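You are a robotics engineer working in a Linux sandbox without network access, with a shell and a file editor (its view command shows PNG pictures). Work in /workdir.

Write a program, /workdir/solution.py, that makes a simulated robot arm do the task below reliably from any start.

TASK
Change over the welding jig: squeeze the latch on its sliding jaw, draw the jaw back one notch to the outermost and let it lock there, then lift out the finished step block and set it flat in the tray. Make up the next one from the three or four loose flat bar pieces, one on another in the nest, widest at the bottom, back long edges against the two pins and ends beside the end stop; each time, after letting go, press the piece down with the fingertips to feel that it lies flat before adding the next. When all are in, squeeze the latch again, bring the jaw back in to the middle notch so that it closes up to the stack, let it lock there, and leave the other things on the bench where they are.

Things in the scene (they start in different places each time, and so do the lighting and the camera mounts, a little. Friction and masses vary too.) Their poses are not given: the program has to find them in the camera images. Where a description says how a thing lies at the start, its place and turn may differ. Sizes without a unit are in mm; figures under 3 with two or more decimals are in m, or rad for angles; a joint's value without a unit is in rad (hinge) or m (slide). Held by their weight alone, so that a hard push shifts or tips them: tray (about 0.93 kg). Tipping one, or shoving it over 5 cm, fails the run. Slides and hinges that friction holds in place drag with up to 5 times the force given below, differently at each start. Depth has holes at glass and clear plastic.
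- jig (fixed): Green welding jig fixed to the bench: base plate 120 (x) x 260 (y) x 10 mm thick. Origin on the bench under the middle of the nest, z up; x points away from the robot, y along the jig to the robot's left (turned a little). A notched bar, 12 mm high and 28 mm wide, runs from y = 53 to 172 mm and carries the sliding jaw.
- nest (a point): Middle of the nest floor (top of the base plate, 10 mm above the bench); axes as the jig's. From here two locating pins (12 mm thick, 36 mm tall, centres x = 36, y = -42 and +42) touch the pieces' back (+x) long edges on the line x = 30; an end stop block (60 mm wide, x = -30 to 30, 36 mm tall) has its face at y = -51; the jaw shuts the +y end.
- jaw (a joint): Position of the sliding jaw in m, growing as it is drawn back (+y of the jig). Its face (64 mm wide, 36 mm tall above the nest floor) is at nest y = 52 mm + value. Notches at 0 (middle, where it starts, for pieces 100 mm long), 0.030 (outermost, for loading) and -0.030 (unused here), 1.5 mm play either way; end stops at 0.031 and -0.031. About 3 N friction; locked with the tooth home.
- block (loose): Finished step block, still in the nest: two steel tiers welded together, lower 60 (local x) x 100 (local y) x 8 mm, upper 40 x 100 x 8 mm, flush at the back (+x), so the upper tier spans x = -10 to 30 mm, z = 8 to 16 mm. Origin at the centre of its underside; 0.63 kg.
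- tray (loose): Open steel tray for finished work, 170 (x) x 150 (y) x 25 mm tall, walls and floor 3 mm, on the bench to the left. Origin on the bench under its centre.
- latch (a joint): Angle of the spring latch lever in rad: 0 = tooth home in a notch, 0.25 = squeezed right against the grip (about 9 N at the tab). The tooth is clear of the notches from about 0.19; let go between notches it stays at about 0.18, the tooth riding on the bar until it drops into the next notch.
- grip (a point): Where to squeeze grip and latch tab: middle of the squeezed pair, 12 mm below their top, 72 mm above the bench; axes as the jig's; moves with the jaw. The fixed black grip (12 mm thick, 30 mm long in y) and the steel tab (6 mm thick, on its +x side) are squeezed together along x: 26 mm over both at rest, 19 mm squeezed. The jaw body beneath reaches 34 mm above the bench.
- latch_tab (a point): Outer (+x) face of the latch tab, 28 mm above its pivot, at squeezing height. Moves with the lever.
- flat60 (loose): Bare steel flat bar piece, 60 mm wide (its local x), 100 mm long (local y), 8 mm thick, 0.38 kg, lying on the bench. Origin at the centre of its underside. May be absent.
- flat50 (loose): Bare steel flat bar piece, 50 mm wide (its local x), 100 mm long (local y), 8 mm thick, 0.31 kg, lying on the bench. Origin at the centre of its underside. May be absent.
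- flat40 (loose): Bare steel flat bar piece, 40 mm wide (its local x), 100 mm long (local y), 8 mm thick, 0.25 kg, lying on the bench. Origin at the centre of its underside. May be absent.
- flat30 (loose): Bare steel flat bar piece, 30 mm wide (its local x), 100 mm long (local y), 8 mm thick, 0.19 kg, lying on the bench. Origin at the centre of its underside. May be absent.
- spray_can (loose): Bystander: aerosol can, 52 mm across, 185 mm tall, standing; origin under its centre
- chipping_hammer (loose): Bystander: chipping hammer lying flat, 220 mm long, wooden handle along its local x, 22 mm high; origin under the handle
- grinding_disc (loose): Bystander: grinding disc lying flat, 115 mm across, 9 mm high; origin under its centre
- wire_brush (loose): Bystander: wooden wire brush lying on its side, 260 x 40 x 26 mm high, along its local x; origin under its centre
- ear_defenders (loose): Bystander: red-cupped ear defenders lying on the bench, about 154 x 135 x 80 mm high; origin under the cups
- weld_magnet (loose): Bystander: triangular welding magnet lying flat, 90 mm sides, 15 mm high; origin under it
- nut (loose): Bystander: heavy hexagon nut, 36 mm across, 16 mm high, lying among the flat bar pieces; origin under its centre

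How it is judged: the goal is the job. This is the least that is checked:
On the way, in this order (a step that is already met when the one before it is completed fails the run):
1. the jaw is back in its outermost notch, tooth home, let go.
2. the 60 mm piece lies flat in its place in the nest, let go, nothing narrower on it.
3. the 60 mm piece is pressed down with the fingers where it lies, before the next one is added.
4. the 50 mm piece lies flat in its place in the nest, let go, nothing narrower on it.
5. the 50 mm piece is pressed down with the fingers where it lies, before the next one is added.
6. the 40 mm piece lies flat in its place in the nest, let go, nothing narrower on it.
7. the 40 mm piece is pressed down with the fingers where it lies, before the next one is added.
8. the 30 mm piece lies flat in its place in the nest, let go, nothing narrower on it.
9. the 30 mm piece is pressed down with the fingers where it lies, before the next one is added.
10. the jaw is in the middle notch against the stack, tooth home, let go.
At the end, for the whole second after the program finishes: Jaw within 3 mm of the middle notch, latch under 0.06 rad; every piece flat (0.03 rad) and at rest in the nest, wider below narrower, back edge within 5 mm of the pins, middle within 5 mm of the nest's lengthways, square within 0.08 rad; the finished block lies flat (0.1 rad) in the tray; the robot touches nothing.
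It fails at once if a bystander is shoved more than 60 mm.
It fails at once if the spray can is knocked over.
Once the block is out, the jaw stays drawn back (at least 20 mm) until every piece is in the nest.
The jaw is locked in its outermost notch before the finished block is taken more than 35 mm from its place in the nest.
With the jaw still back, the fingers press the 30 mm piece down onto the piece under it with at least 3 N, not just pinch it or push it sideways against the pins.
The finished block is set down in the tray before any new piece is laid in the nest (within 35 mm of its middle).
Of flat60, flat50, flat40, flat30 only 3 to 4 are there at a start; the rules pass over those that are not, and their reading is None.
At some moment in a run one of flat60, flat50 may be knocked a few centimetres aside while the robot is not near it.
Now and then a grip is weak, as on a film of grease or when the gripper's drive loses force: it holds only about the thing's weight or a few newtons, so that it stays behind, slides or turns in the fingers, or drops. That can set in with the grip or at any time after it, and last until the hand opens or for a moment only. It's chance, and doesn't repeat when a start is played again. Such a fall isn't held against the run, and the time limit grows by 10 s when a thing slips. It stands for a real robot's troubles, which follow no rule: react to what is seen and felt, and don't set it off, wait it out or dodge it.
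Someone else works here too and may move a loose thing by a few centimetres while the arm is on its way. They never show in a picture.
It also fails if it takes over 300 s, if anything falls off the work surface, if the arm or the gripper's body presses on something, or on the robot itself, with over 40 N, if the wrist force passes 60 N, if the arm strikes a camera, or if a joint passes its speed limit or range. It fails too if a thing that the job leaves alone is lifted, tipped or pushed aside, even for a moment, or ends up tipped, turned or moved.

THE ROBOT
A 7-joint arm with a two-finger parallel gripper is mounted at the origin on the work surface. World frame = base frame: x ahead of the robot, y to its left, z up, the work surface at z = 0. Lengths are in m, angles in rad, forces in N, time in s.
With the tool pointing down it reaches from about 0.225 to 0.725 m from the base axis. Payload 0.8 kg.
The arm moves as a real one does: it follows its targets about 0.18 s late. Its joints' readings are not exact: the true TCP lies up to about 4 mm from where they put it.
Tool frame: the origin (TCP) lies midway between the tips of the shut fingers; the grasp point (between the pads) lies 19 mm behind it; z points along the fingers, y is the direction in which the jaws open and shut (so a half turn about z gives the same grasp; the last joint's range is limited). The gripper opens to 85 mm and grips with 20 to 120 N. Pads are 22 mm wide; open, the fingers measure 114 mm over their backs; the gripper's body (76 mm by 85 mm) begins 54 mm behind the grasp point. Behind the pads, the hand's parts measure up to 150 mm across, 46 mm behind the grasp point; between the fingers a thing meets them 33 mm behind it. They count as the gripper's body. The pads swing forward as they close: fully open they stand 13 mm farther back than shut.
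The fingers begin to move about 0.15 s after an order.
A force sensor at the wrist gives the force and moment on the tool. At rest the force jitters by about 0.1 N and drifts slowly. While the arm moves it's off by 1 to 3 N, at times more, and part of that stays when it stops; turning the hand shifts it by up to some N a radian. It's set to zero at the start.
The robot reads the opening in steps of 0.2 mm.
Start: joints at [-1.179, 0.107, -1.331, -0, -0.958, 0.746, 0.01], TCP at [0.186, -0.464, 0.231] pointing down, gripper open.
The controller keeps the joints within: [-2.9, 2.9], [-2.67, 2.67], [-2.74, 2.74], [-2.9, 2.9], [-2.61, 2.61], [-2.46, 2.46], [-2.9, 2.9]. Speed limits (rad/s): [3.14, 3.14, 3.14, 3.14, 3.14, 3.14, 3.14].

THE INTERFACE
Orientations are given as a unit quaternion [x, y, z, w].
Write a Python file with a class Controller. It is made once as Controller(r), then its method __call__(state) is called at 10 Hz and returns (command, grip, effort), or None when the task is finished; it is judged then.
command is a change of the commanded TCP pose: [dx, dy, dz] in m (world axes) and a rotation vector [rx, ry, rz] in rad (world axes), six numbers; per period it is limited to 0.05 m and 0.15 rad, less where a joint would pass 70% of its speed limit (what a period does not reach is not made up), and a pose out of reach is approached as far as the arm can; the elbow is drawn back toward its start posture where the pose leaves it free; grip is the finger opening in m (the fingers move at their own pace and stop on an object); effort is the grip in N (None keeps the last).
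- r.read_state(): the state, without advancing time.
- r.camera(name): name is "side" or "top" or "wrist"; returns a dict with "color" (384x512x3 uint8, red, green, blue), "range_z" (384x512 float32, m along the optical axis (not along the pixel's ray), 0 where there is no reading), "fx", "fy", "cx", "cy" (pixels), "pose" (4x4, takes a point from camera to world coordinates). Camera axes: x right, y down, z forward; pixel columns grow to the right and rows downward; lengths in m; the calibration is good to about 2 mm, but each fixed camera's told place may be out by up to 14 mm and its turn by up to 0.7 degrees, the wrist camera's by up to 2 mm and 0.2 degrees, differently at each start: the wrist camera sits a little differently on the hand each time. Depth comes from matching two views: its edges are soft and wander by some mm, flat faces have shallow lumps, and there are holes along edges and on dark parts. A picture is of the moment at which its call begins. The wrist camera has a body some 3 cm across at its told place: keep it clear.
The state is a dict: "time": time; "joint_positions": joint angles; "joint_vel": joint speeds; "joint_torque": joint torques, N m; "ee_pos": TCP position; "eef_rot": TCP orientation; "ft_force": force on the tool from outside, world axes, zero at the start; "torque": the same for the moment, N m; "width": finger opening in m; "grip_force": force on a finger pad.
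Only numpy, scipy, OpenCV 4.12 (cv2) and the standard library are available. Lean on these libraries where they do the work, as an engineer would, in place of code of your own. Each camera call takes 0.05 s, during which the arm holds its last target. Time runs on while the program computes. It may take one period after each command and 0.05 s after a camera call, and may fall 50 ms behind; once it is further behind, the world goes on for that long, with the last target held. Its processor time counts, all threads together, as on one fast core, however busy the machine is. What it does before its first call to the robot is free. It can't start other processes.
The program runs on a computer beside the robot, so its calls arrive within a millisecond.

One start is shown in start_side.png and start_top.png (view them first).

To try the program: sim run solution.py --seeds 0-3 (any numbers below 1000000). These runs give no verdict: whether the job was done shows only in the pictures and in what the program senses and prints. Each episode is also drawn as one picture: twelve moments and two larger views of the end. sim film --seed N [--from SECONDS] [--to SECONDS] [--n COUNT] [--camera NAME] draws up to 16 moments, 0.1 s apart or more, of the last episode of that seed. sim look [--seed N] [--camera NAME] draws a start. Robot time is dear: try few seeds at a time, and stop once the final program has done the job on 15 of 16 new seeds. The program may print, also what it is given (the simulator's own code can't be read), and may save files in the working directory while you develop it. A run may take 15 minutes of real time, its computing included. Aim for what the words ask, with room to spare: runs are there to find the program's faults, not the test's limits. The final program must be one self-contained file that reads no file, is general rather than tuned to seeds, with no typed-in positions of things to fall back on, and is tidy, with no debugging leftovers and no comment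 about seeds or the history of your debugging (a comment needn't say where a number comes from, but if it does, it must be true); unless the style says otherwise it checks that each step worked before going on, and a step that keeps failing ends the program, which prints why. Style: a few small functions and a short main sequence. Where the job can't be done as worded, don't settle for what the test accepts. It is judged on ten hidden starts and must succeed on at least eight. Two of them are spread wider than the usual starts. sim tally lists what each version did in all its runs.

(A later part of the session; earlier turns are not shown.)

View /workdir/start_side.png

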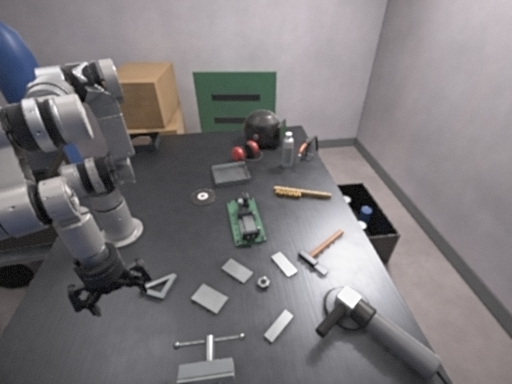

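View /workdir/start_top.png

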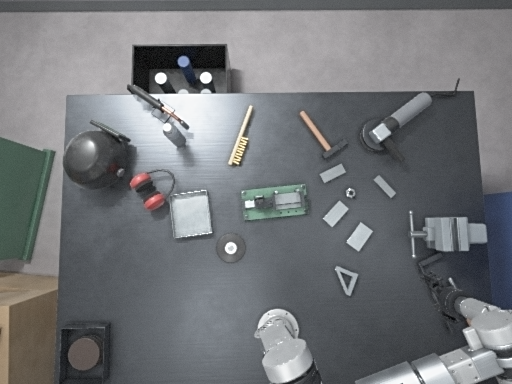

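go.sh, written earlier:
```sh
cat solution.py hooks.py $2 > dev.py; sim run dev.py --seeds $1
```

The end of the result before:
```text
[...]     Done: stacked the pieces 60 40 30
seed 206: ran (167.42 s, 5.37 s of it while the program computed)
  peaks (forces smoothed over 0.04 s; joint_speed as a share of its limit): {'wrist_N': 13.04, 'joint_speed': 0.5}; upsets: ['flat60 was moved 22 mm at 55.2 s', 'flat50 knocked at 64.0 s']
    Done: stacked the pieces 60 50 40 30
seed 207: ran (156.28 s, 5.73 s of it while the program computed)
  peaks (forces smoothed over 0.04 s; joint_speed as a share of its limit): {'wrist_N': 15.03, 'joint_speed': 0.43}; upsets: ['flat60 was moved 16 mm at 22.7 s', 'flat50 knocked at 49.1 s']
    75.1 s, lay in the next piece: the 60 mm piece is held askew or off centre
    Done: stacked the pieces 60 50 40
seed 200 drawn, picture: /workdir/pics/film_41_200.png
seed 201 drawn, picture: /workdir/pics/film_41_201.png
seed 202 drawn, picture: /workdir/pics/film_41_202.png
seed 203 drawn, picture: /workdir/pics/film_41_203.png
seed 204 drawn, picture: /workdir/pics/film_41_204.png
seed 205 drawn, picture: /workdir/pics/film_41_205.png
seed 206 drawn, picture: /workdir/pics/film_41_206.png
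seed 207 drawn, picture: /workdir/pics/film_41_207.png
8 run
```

```bash
cd /workdir; sim run solution.py --seeds 208-215 | grep -v "printed:\|drawn"; sim film --seed 200 --camera top --n 2; python3 -c "
import cv2,glob,os
f=max(glob.glob('pics/*'),key=os.path.getmtime);print(f,cv2.imread(f).shape)"
```

```text
seed 208: ran (171.83 s, 5.23 s of it while the program computed)
  peaks (forces smoothed over 0.04 s; joint_speed as a share of its limit): {'wrist_N': 13.38, 'joint_speed': 0.45}; upsets: ['flat60 knocked at 33.4 s']
    68.3 s, lay in the next piece: the 60 mm piece is held askew or off centre
    Done: stacked the pieces 60 50 40 30
seed 209: ran (140.17 s, 5.38 s of it while the program computed)
  peaks (forces smoothed over 0.04 s; joint_speed as a share of its limit): {'wrist_N': 14.95, 'joint_speed': 0.45}
    Done: stacked the pieces 50 40 30
seed 210: ran (160.71 s, 5.51 s of it while the program computed)
  peaks (forces smoothed over 0.04 s; joint_speed as a share of its limit): {'wrist_N': 12.0, 'joint_speed': 0.43}; upsets: ['flat50 knocked at 21.8 s', 'flat50 was moved 23 mm at 68.7 s']
    48.0 s, take the block to the tray: it slipped out of the fingers
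    103.0 s, lay in the next piece: it slipped out of the fingers
    Done: stacked the pieces 50 40 30
seed 211: ran (140.65 s, 5.55 s of it while the program computed)
  peaks (forces smoothed over 0.04 s; joint_speed as a share of its limit): {'wrist_N': 12.73, 'joint_speed': 0.43}; upsets: ['flat50 knocked at 30.0 s', 'flat60 was moved 22 mm at 60.8 s']
    Done: stacked the pieces 60 50 30
seed 212: ran (169.85 s, 5.95 s of it while the program computed)
  peaks (forces smoothed over 0.04 s; joint_speed as a share of its limit): {'wrist_N': 14.04, 'joint_speed': 0.49}
    111.3 s, lay in the next piece: the 40 mm piece is held askew or off centre
    Done: stacked the pieces 60 50 40 30
seed 213: ran (142.0 s, 5.5 s of it while the program computed)
  peaks (forces smoothed over 0.04 s; joint_speed as a share of its limit): {'wrist_N': 15.23, 'joint_speed': 0.46}
    Done: stacked the pieces 60 40 30
seed 214: ran (146.48 s, 5.78 s of it while the program computed)
  peaks (forces smoothed over 0.04 s; joint_speed as a share of its limit): {'wrist_N': 13.04, 'joint_speed': 0.43}; upsets: ['flat60 knocked at 23.5 s', 'flat60 was moved 24 mm at 67.8 s']
    47.9 s, take the block to the tray: it slipped out of the fingers
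    Done: stacked the pieces 60 40 30
seed 215: ran (138.94 s, 5.44 s of it while the program computed)
  peaks (forces smoothed over 0.04 s; joint_speed as a share of its limit): {'wrist_N': 11.74, 'joint_speed': 0.43}; upsets: ['flat60 was moved 25 mm at 22.3 s', 'flat60 knocked at 44.0 s']
    Done: stacked the pieces 60 40 30
8 run
picture: /workdir/pics/part_0_200.png
pics/part_0_200.png (450, 1200, 3)
```

```bash
cd /workdir; for i in $(seq 201 215); do sim film --seed $i --camera top --n 2 >/dev/null; done; python3 - <<'E'
import cv2,glob,os,numpy as np
for g in range(4):
    R=[]
    for s in range(200+4*g,204+4*g):
        im=cv2.imread(max(glob.glob(f'pics/part_*_{s}.png'),key=os.path.getmtime));a,b=im[:,:600],im[:,600:]
        d=np.clip(cv2.absdiff(cv2.GaussianBlur(a,None,.8),cv2.GaussianBlur(b,None,.8)).astype(int)*4,0,255).astype('u1')
        f=cv2.imread(max(glob.glob(f'pics/film_*_{s}.png'),key=os.path.getmtime))[675:,:600]
        c=lambda x:cv2.resize(x[100:370,100:530],None,fx=1.3,fy=1.3)
        w=cv2.resize(f[20:400,200:480],(258,351));r=np.hstack([c(a),c(b),c(d),w]);cv2.putText(r,str(s),(5,25),0,.8,(0,255,255),2);R.append(r)
    cv2.imwrite(f'd/c{g}.png',np.vstack(R))
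E
```

View /workdir/d/c0.png

View /workdir/d/c1.png

View /workdir/d/c2.png

View /workdir/d/c3.png

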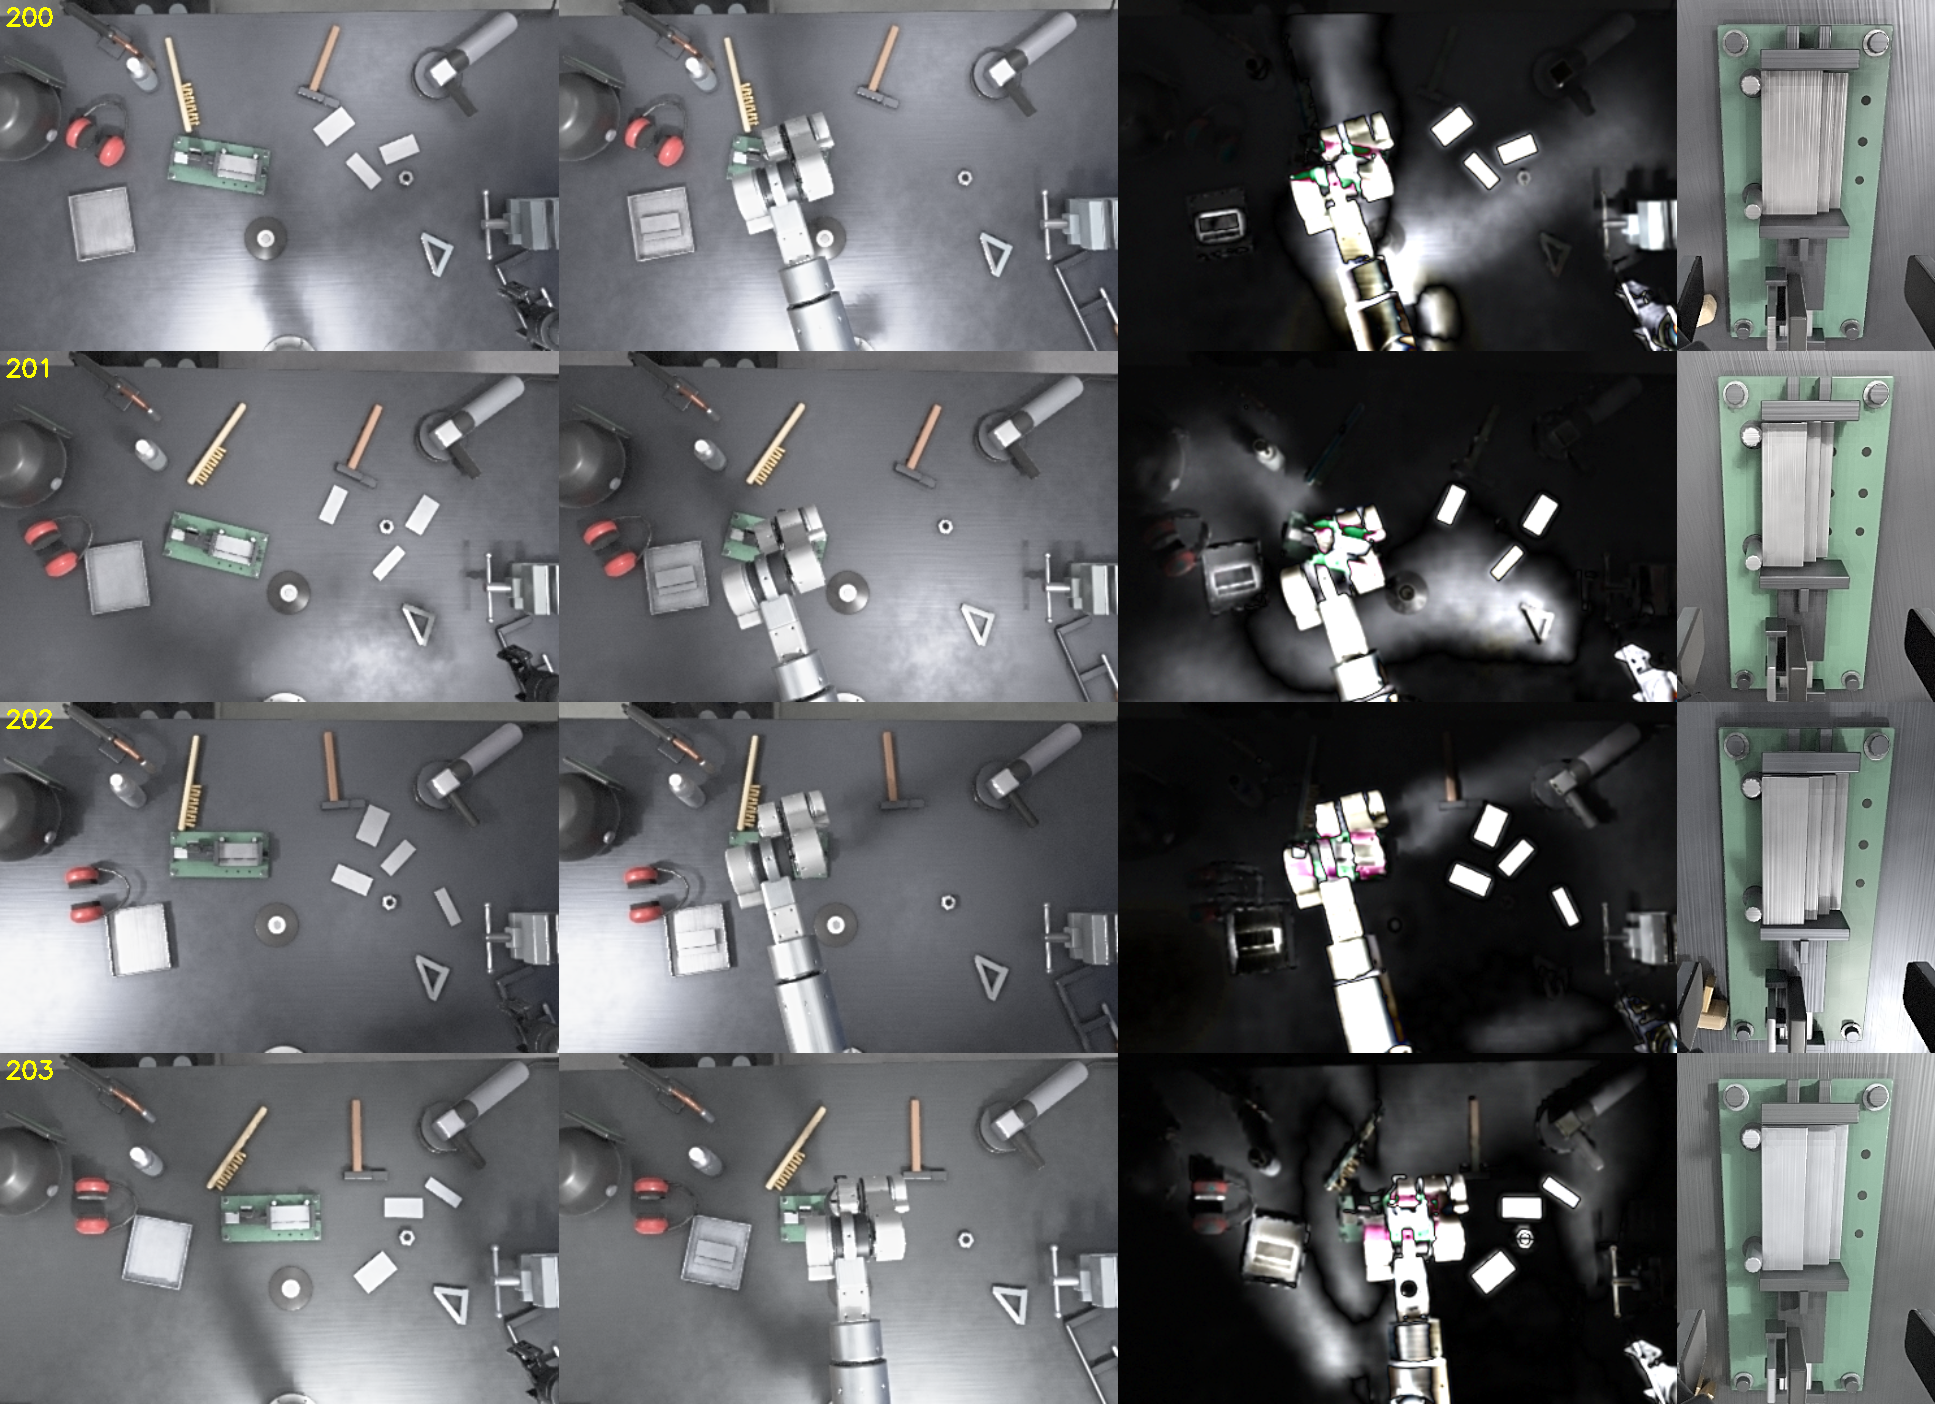

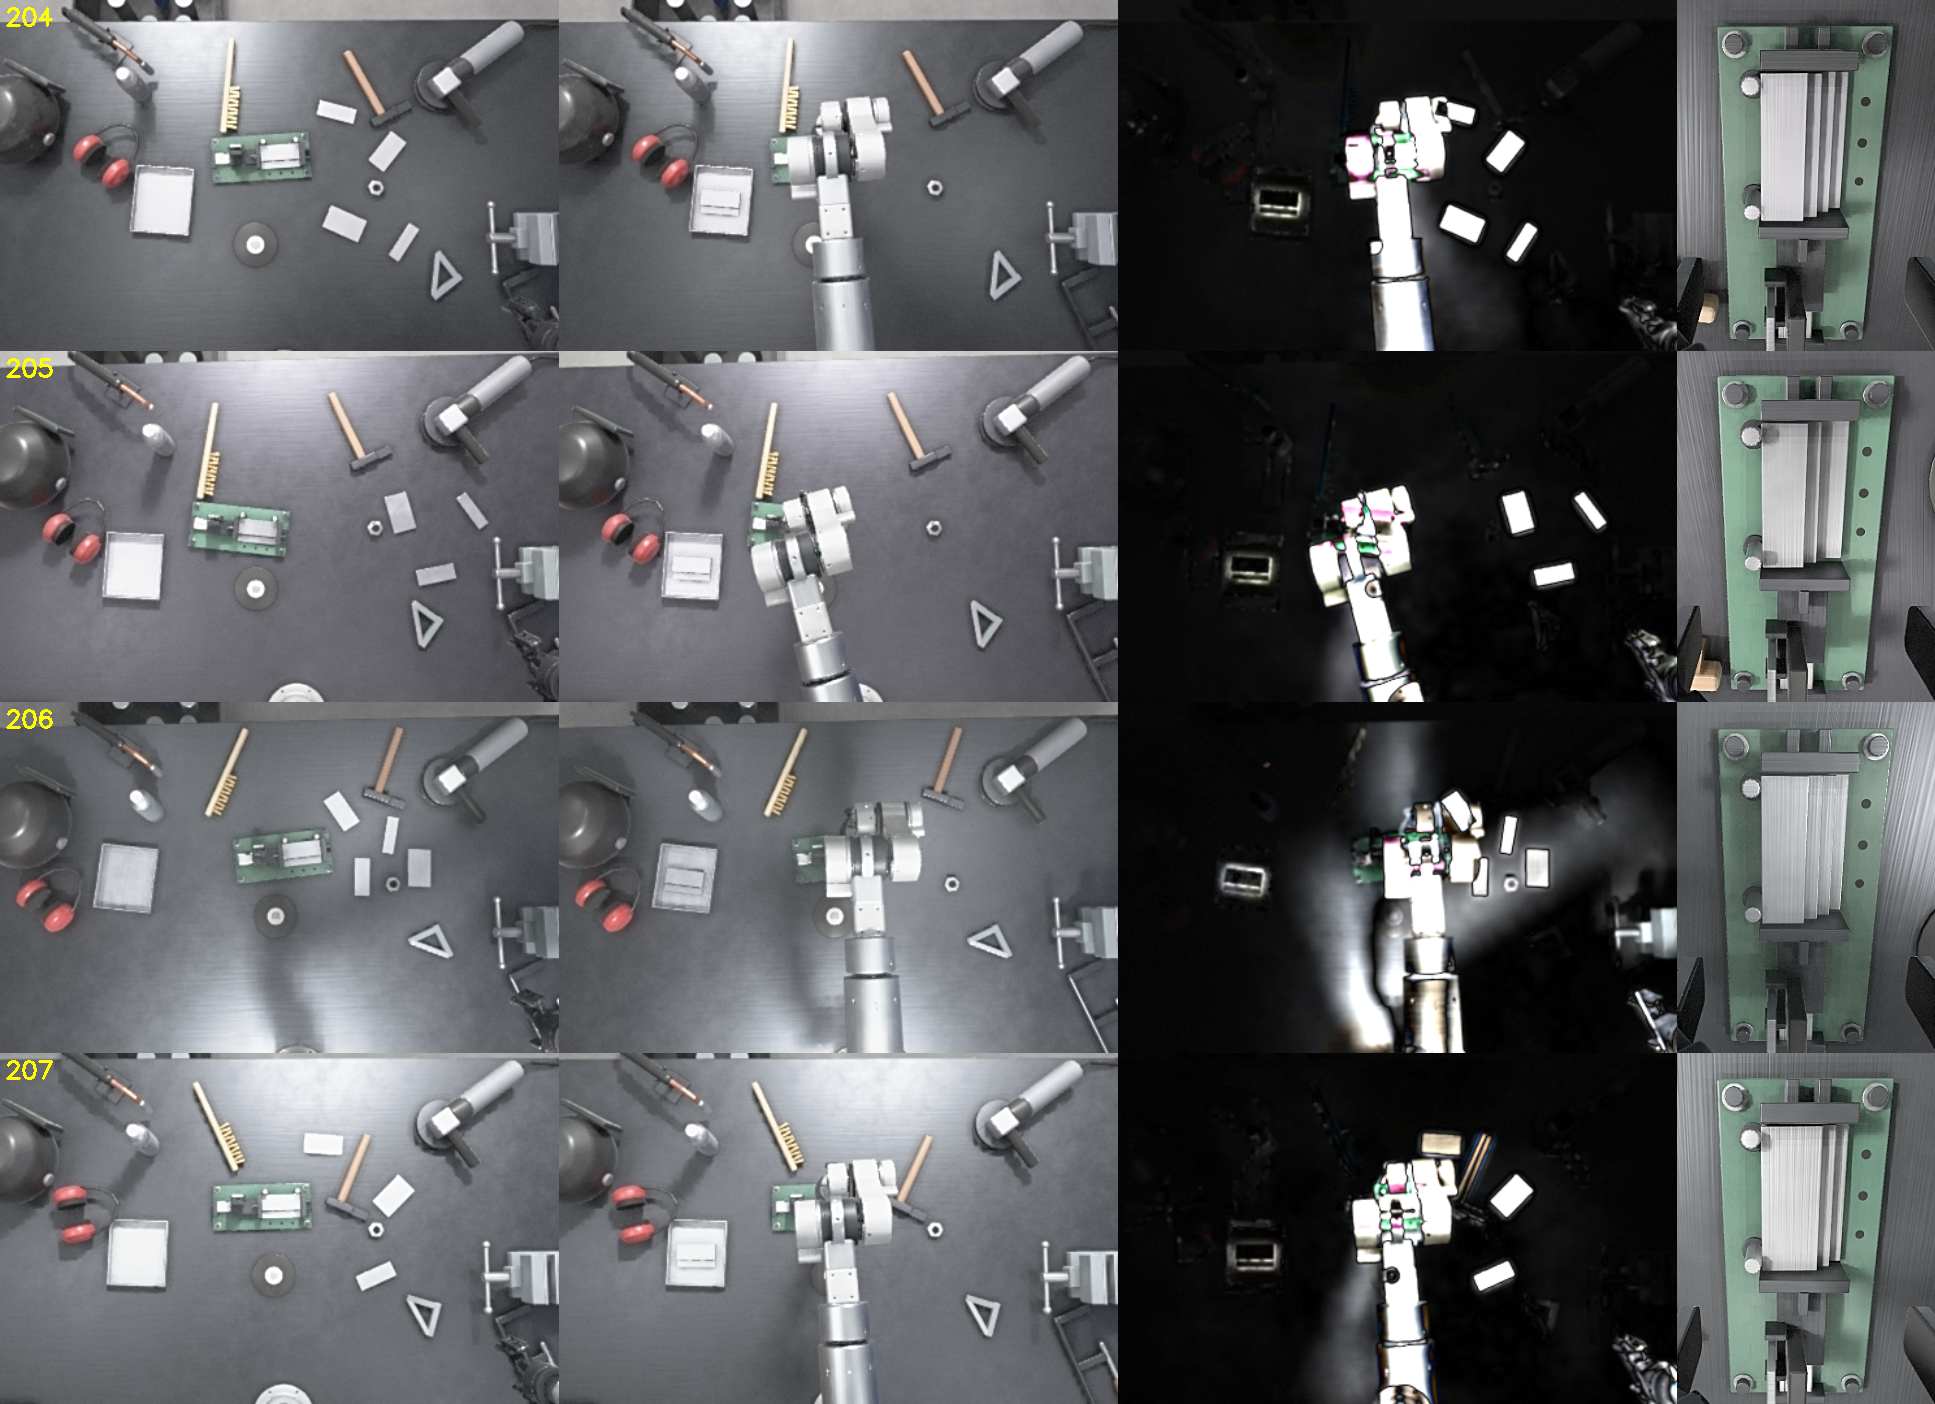

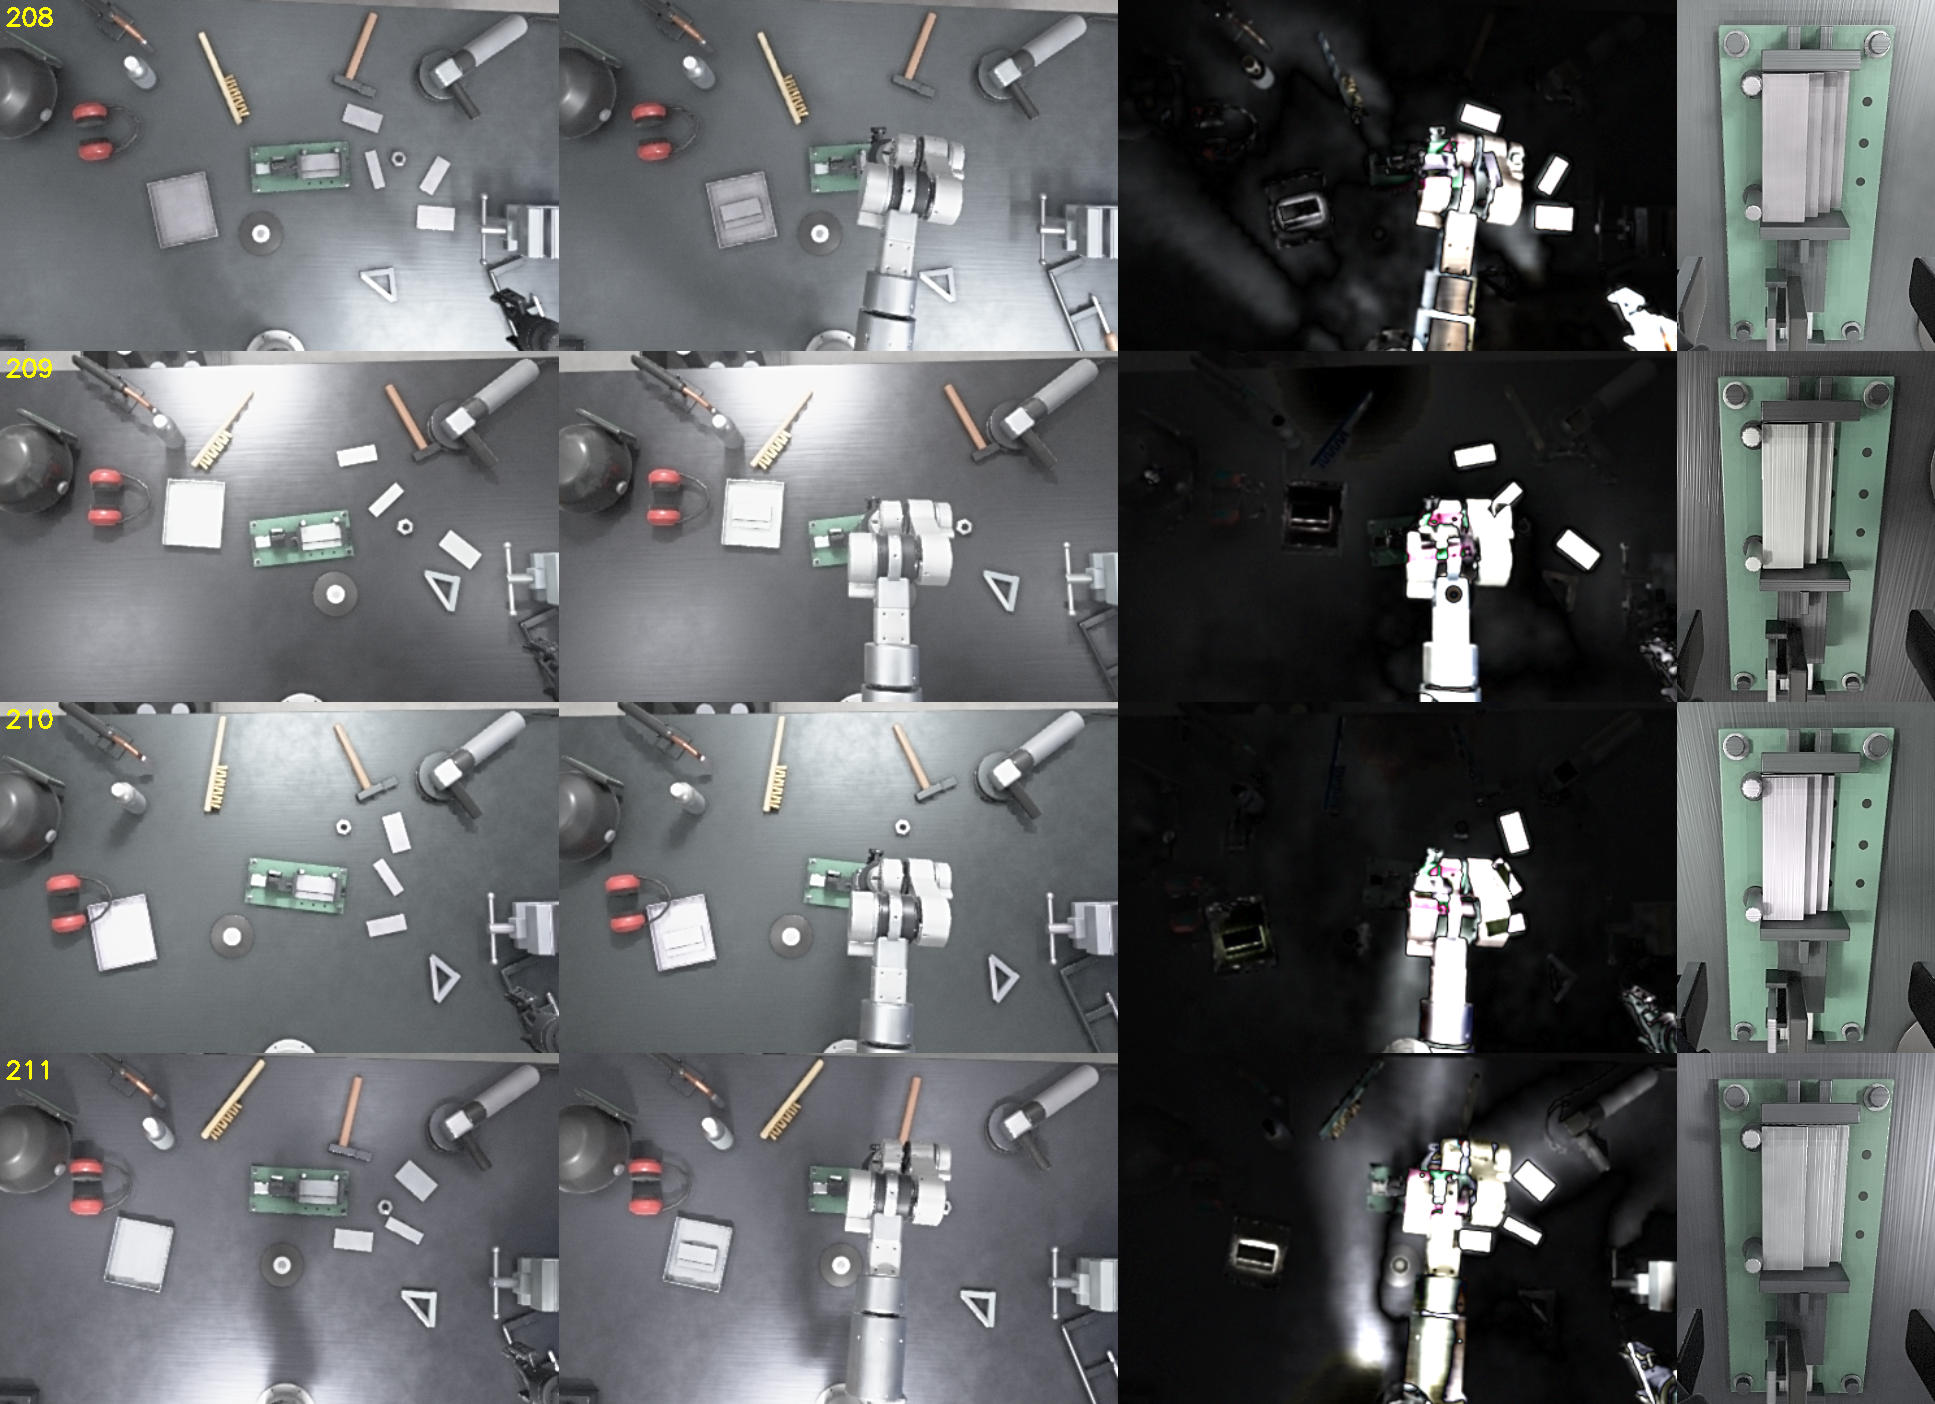

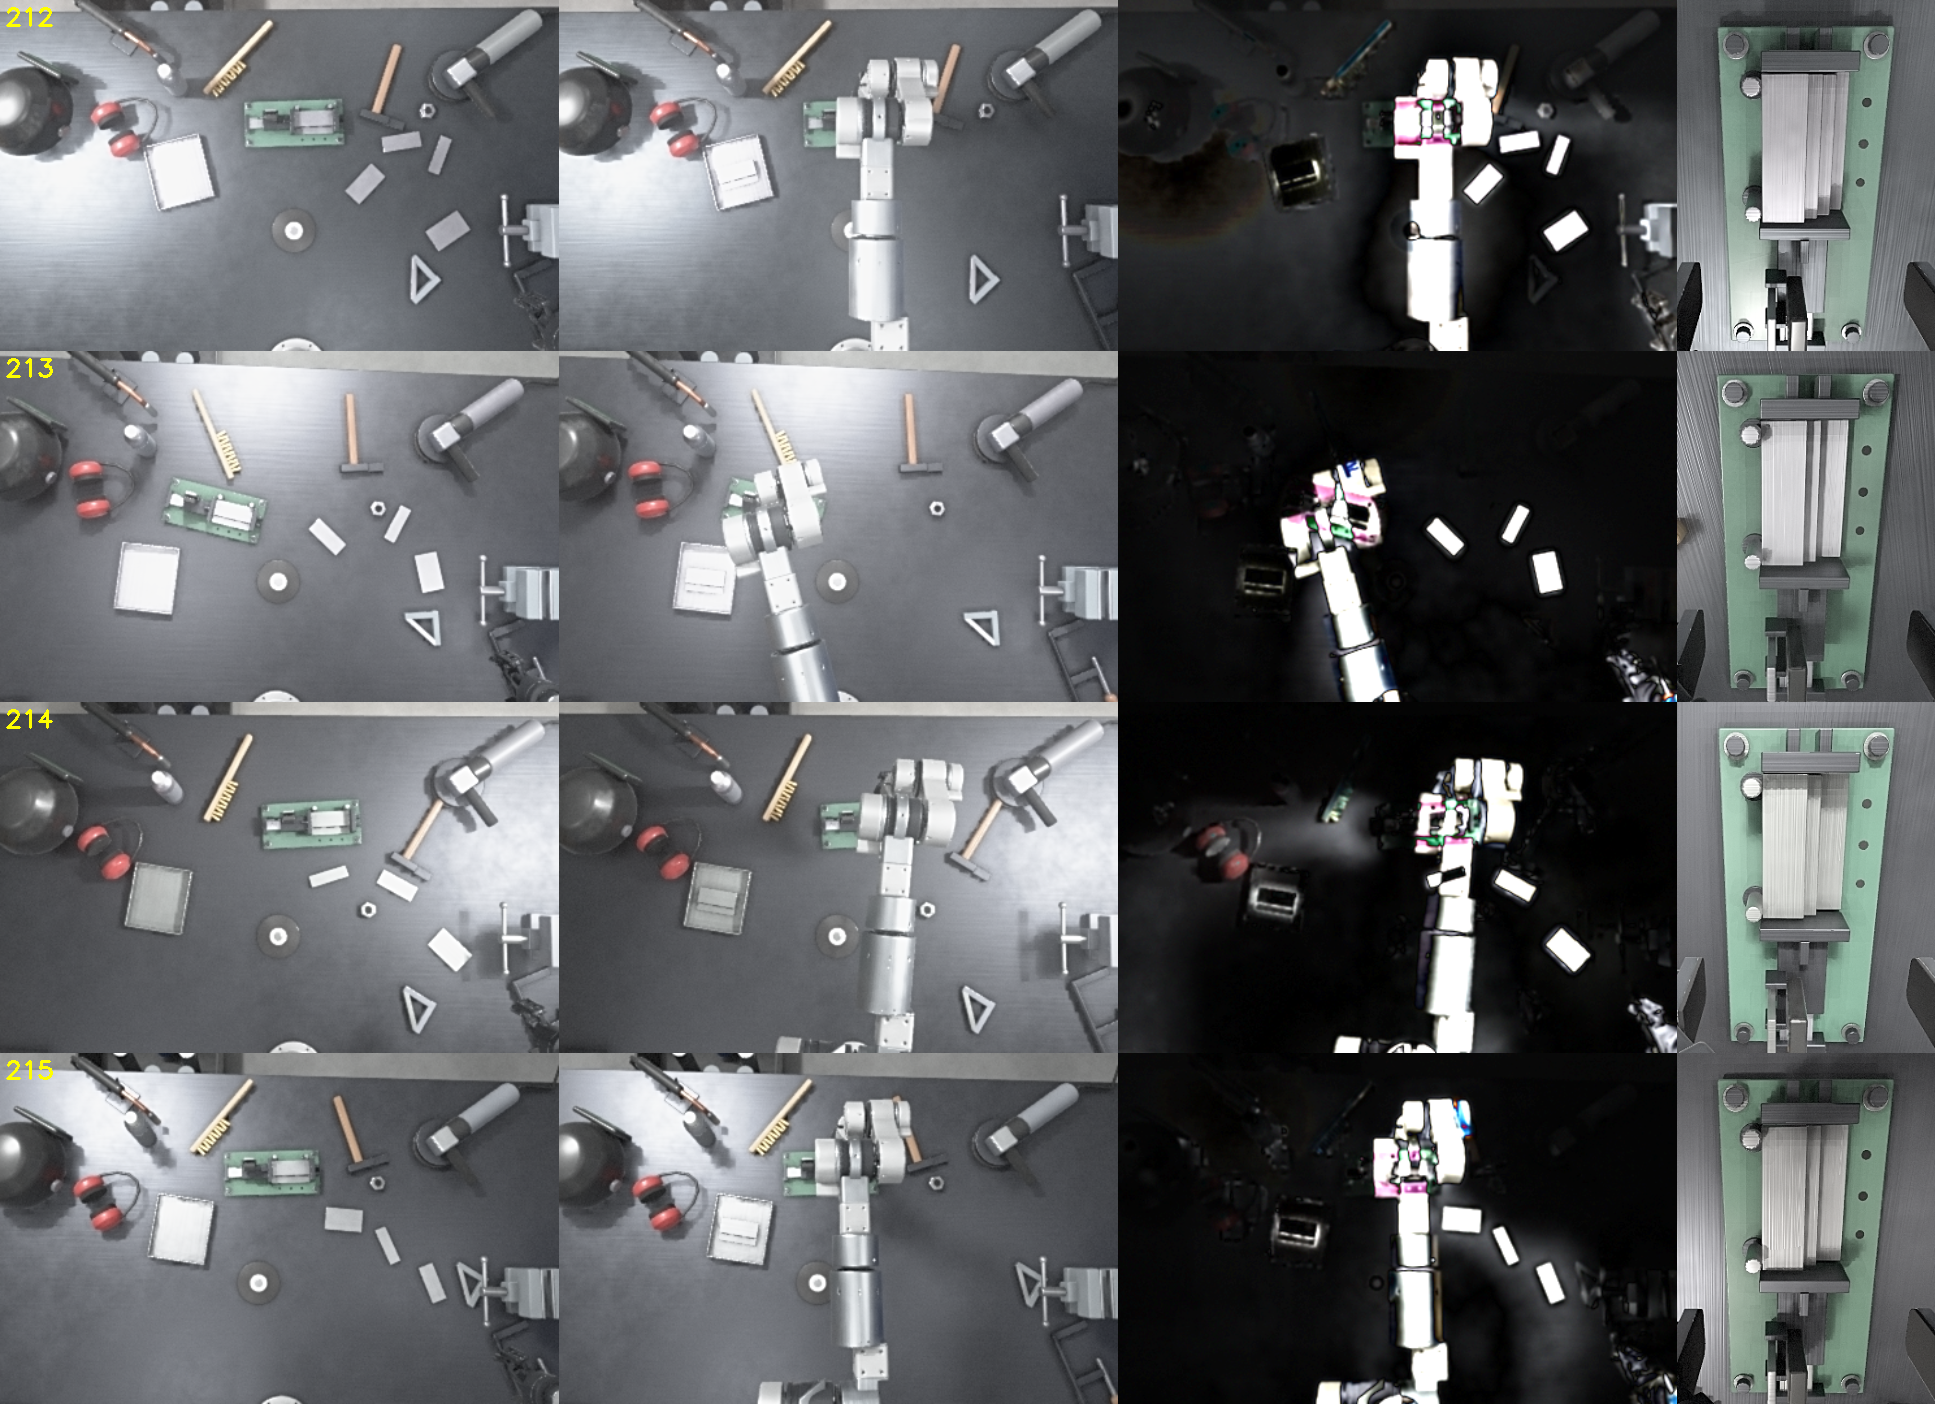

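```bash
cd /workdir; cat > f.py <<'E'
import cv2,glob,os,subprocess,numpy as np
R=[]
for s,ts,box in [(203,(15.5,17,45,120),(360,190,460,290)),(207,(20,48.9,50.5,130),(320,150,440,270)),(208,(0,145),(350,170,450,270))]:
    row=[]
    for t in ts:
        subprocess.run(f'sim film --seed {s} --camera top --n 2 --from {t} --to {t+.2}',shell=True,capture_output=True)
        im=cv2.imread(max(glob.glob(f'pics/part_*_{s}.png'),key=os.path.getmtime))[box[1]:box[3],box[0]:box[2]]
        im=cv2.resize(im,(400,400),interpolation=cv2.INTER_CUBIC);im[::40]=im[::40]//2+(0,100,0);im[:,::40]=im[:,::40]//2+(0,100,0);cv2.putText(im,f'{s} t={t}',(5,25),0,.8,(0,255,255),2);row.append(im)
    R.append(np.hstack(row+[np.zeros_like(im)]*(4-len(row))))
cv2.imwrite('d/s.png',np.vstack(R))
E
python3 f.py
```

View /workdir/d/s.png

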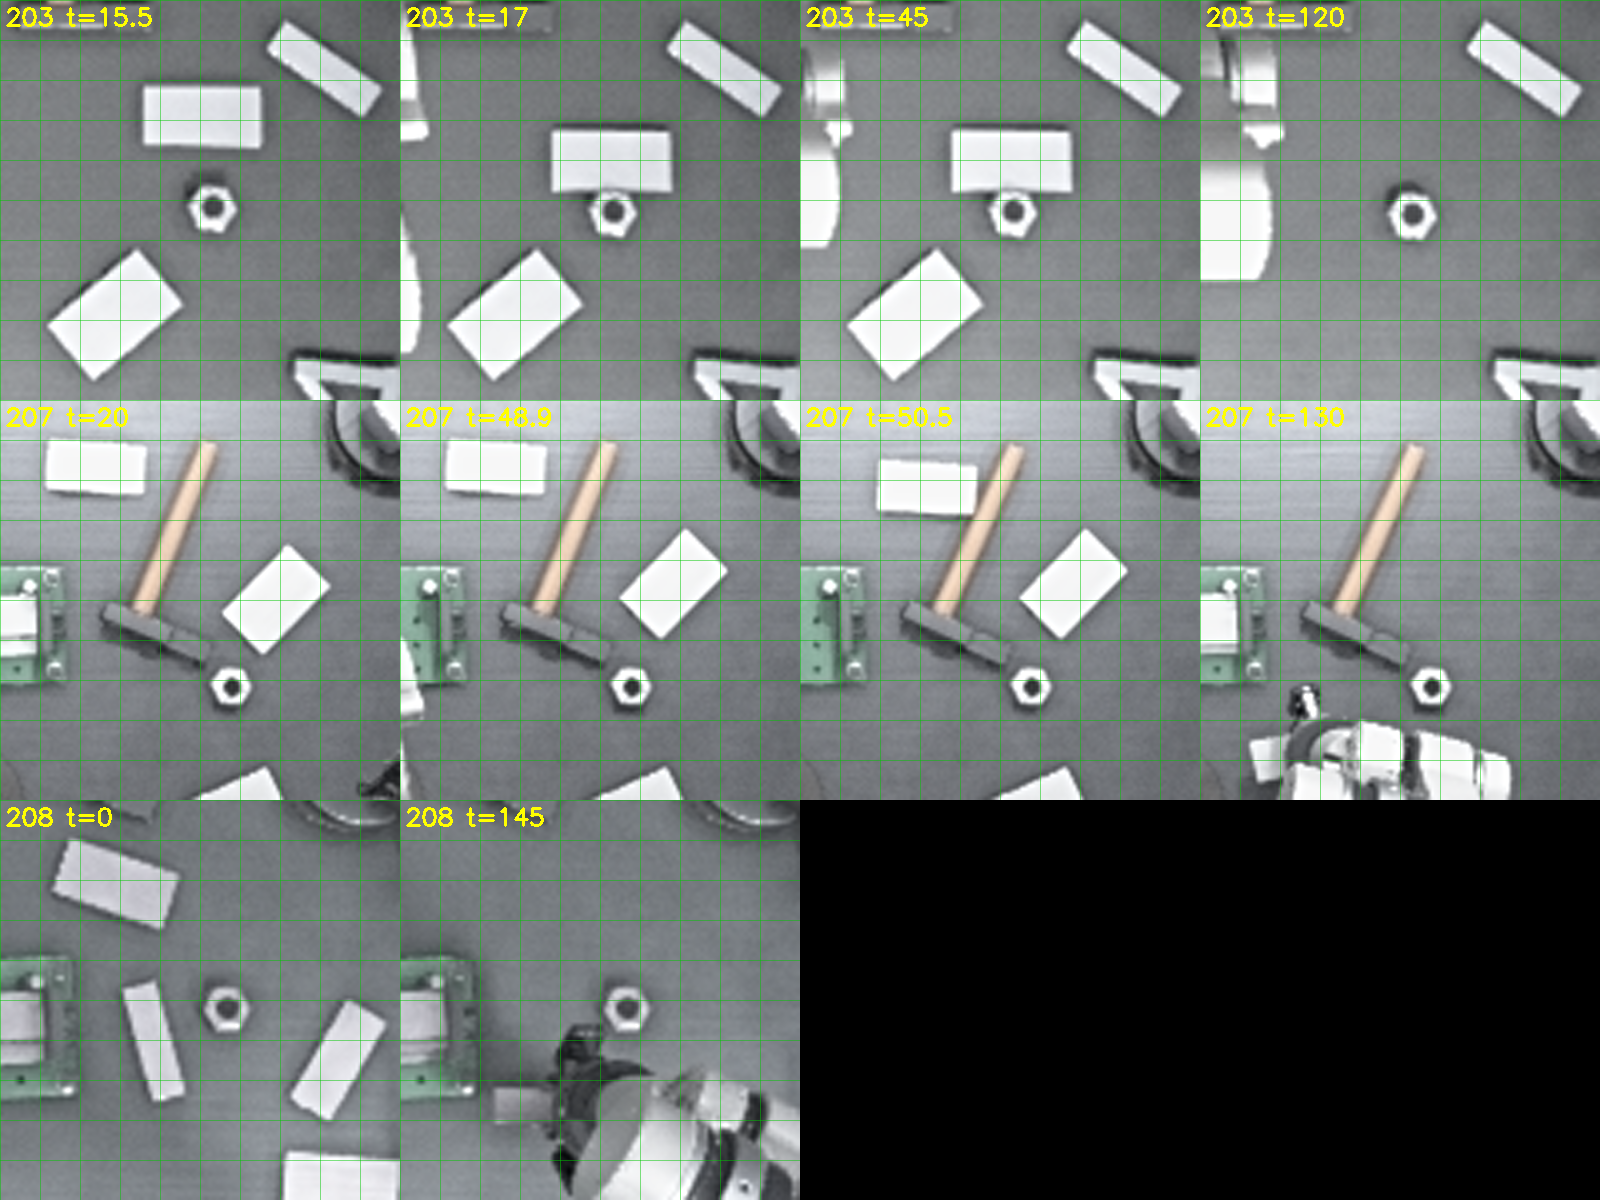

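```bash
cd /workdir; sim tally; rm -rf d __pycache__ dev.py hooks.py inj.py inj2.py probe.py probe2.py t.py v.py v2.py f.py map.py show.py tr.py go.sh log; ls; grep -n "seed\|open(\|pickle" solution.py; wc -l solution.py
```

```text
version 1, probe.py: 1 runs, on seeds 0; peak wrist force 1 N, highest fall 0 mm, largest shift of a thing to be left alone 0 mm
version 2, probe2.py: 1 runs, on seeds 0; peak wrist force 14 N, highest fall 0 mm, largest shift of a thing to be left alone 0 mm
version 3, dev.py: 1 runs, on seeds 0; peak wrist force 16 N, highest fall 1 mm, largest shift of a thing to be left alone 0 mm
version 4, dev.py: 2 runs, on seeds 0-1; peak wrist force 14 N, highest fall 0 mm, largest shift of a thing to be left alone 9 mm
version 5, dev.py: 4 runs, on seeds 2-5; peak wrist force 15 N, highest fall 0 mm, largest shift of a thing to be left alone 0 mm
version 6, dev.py: 3 runs, on seeds 6-8; peak wrist force 15 N, highest fall 25 mm, largest shift of a thing to be left alone 0 mm
version 7, dev.py: 3 runs, on seeds 7-9; peak wrist force 18 N, highest fall 25 mm, largest shift of a thing to be left alone 2 mm
version 8, dev.py: 2 runs, on seeds 10-11; peak wrist force 18 N, highest fall 0 mm, largest shift of a thing to be left alone 0 mm
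version 9, solution.py: 8 runs, on seeds 100-107; peak wrist force 26 N, highest fall 1 mm, largest shift of a thing to be left alone 29 mm
version 10, dev.py: 4 runs, on seeds 100,102,104-105; peak wrist force 23 N, highest fall 1 mm, largest shift of a thing to be left alone 29 mm
version 11, dev.py: 4 runs, on seeds 102,108-110; peak wrist force 21 N, highest fall 18 mm, largest shift of a thing to be left alone 3 mm
version 12, solution.py as it stands: 16 runs, on seeds 200-215; peak wrist force 16 N, highest fall 0 mm, largest shift of a thing to be left alone 9 mm
pics
solution.py
start_side.png
start_top.png
923 solution.py
```

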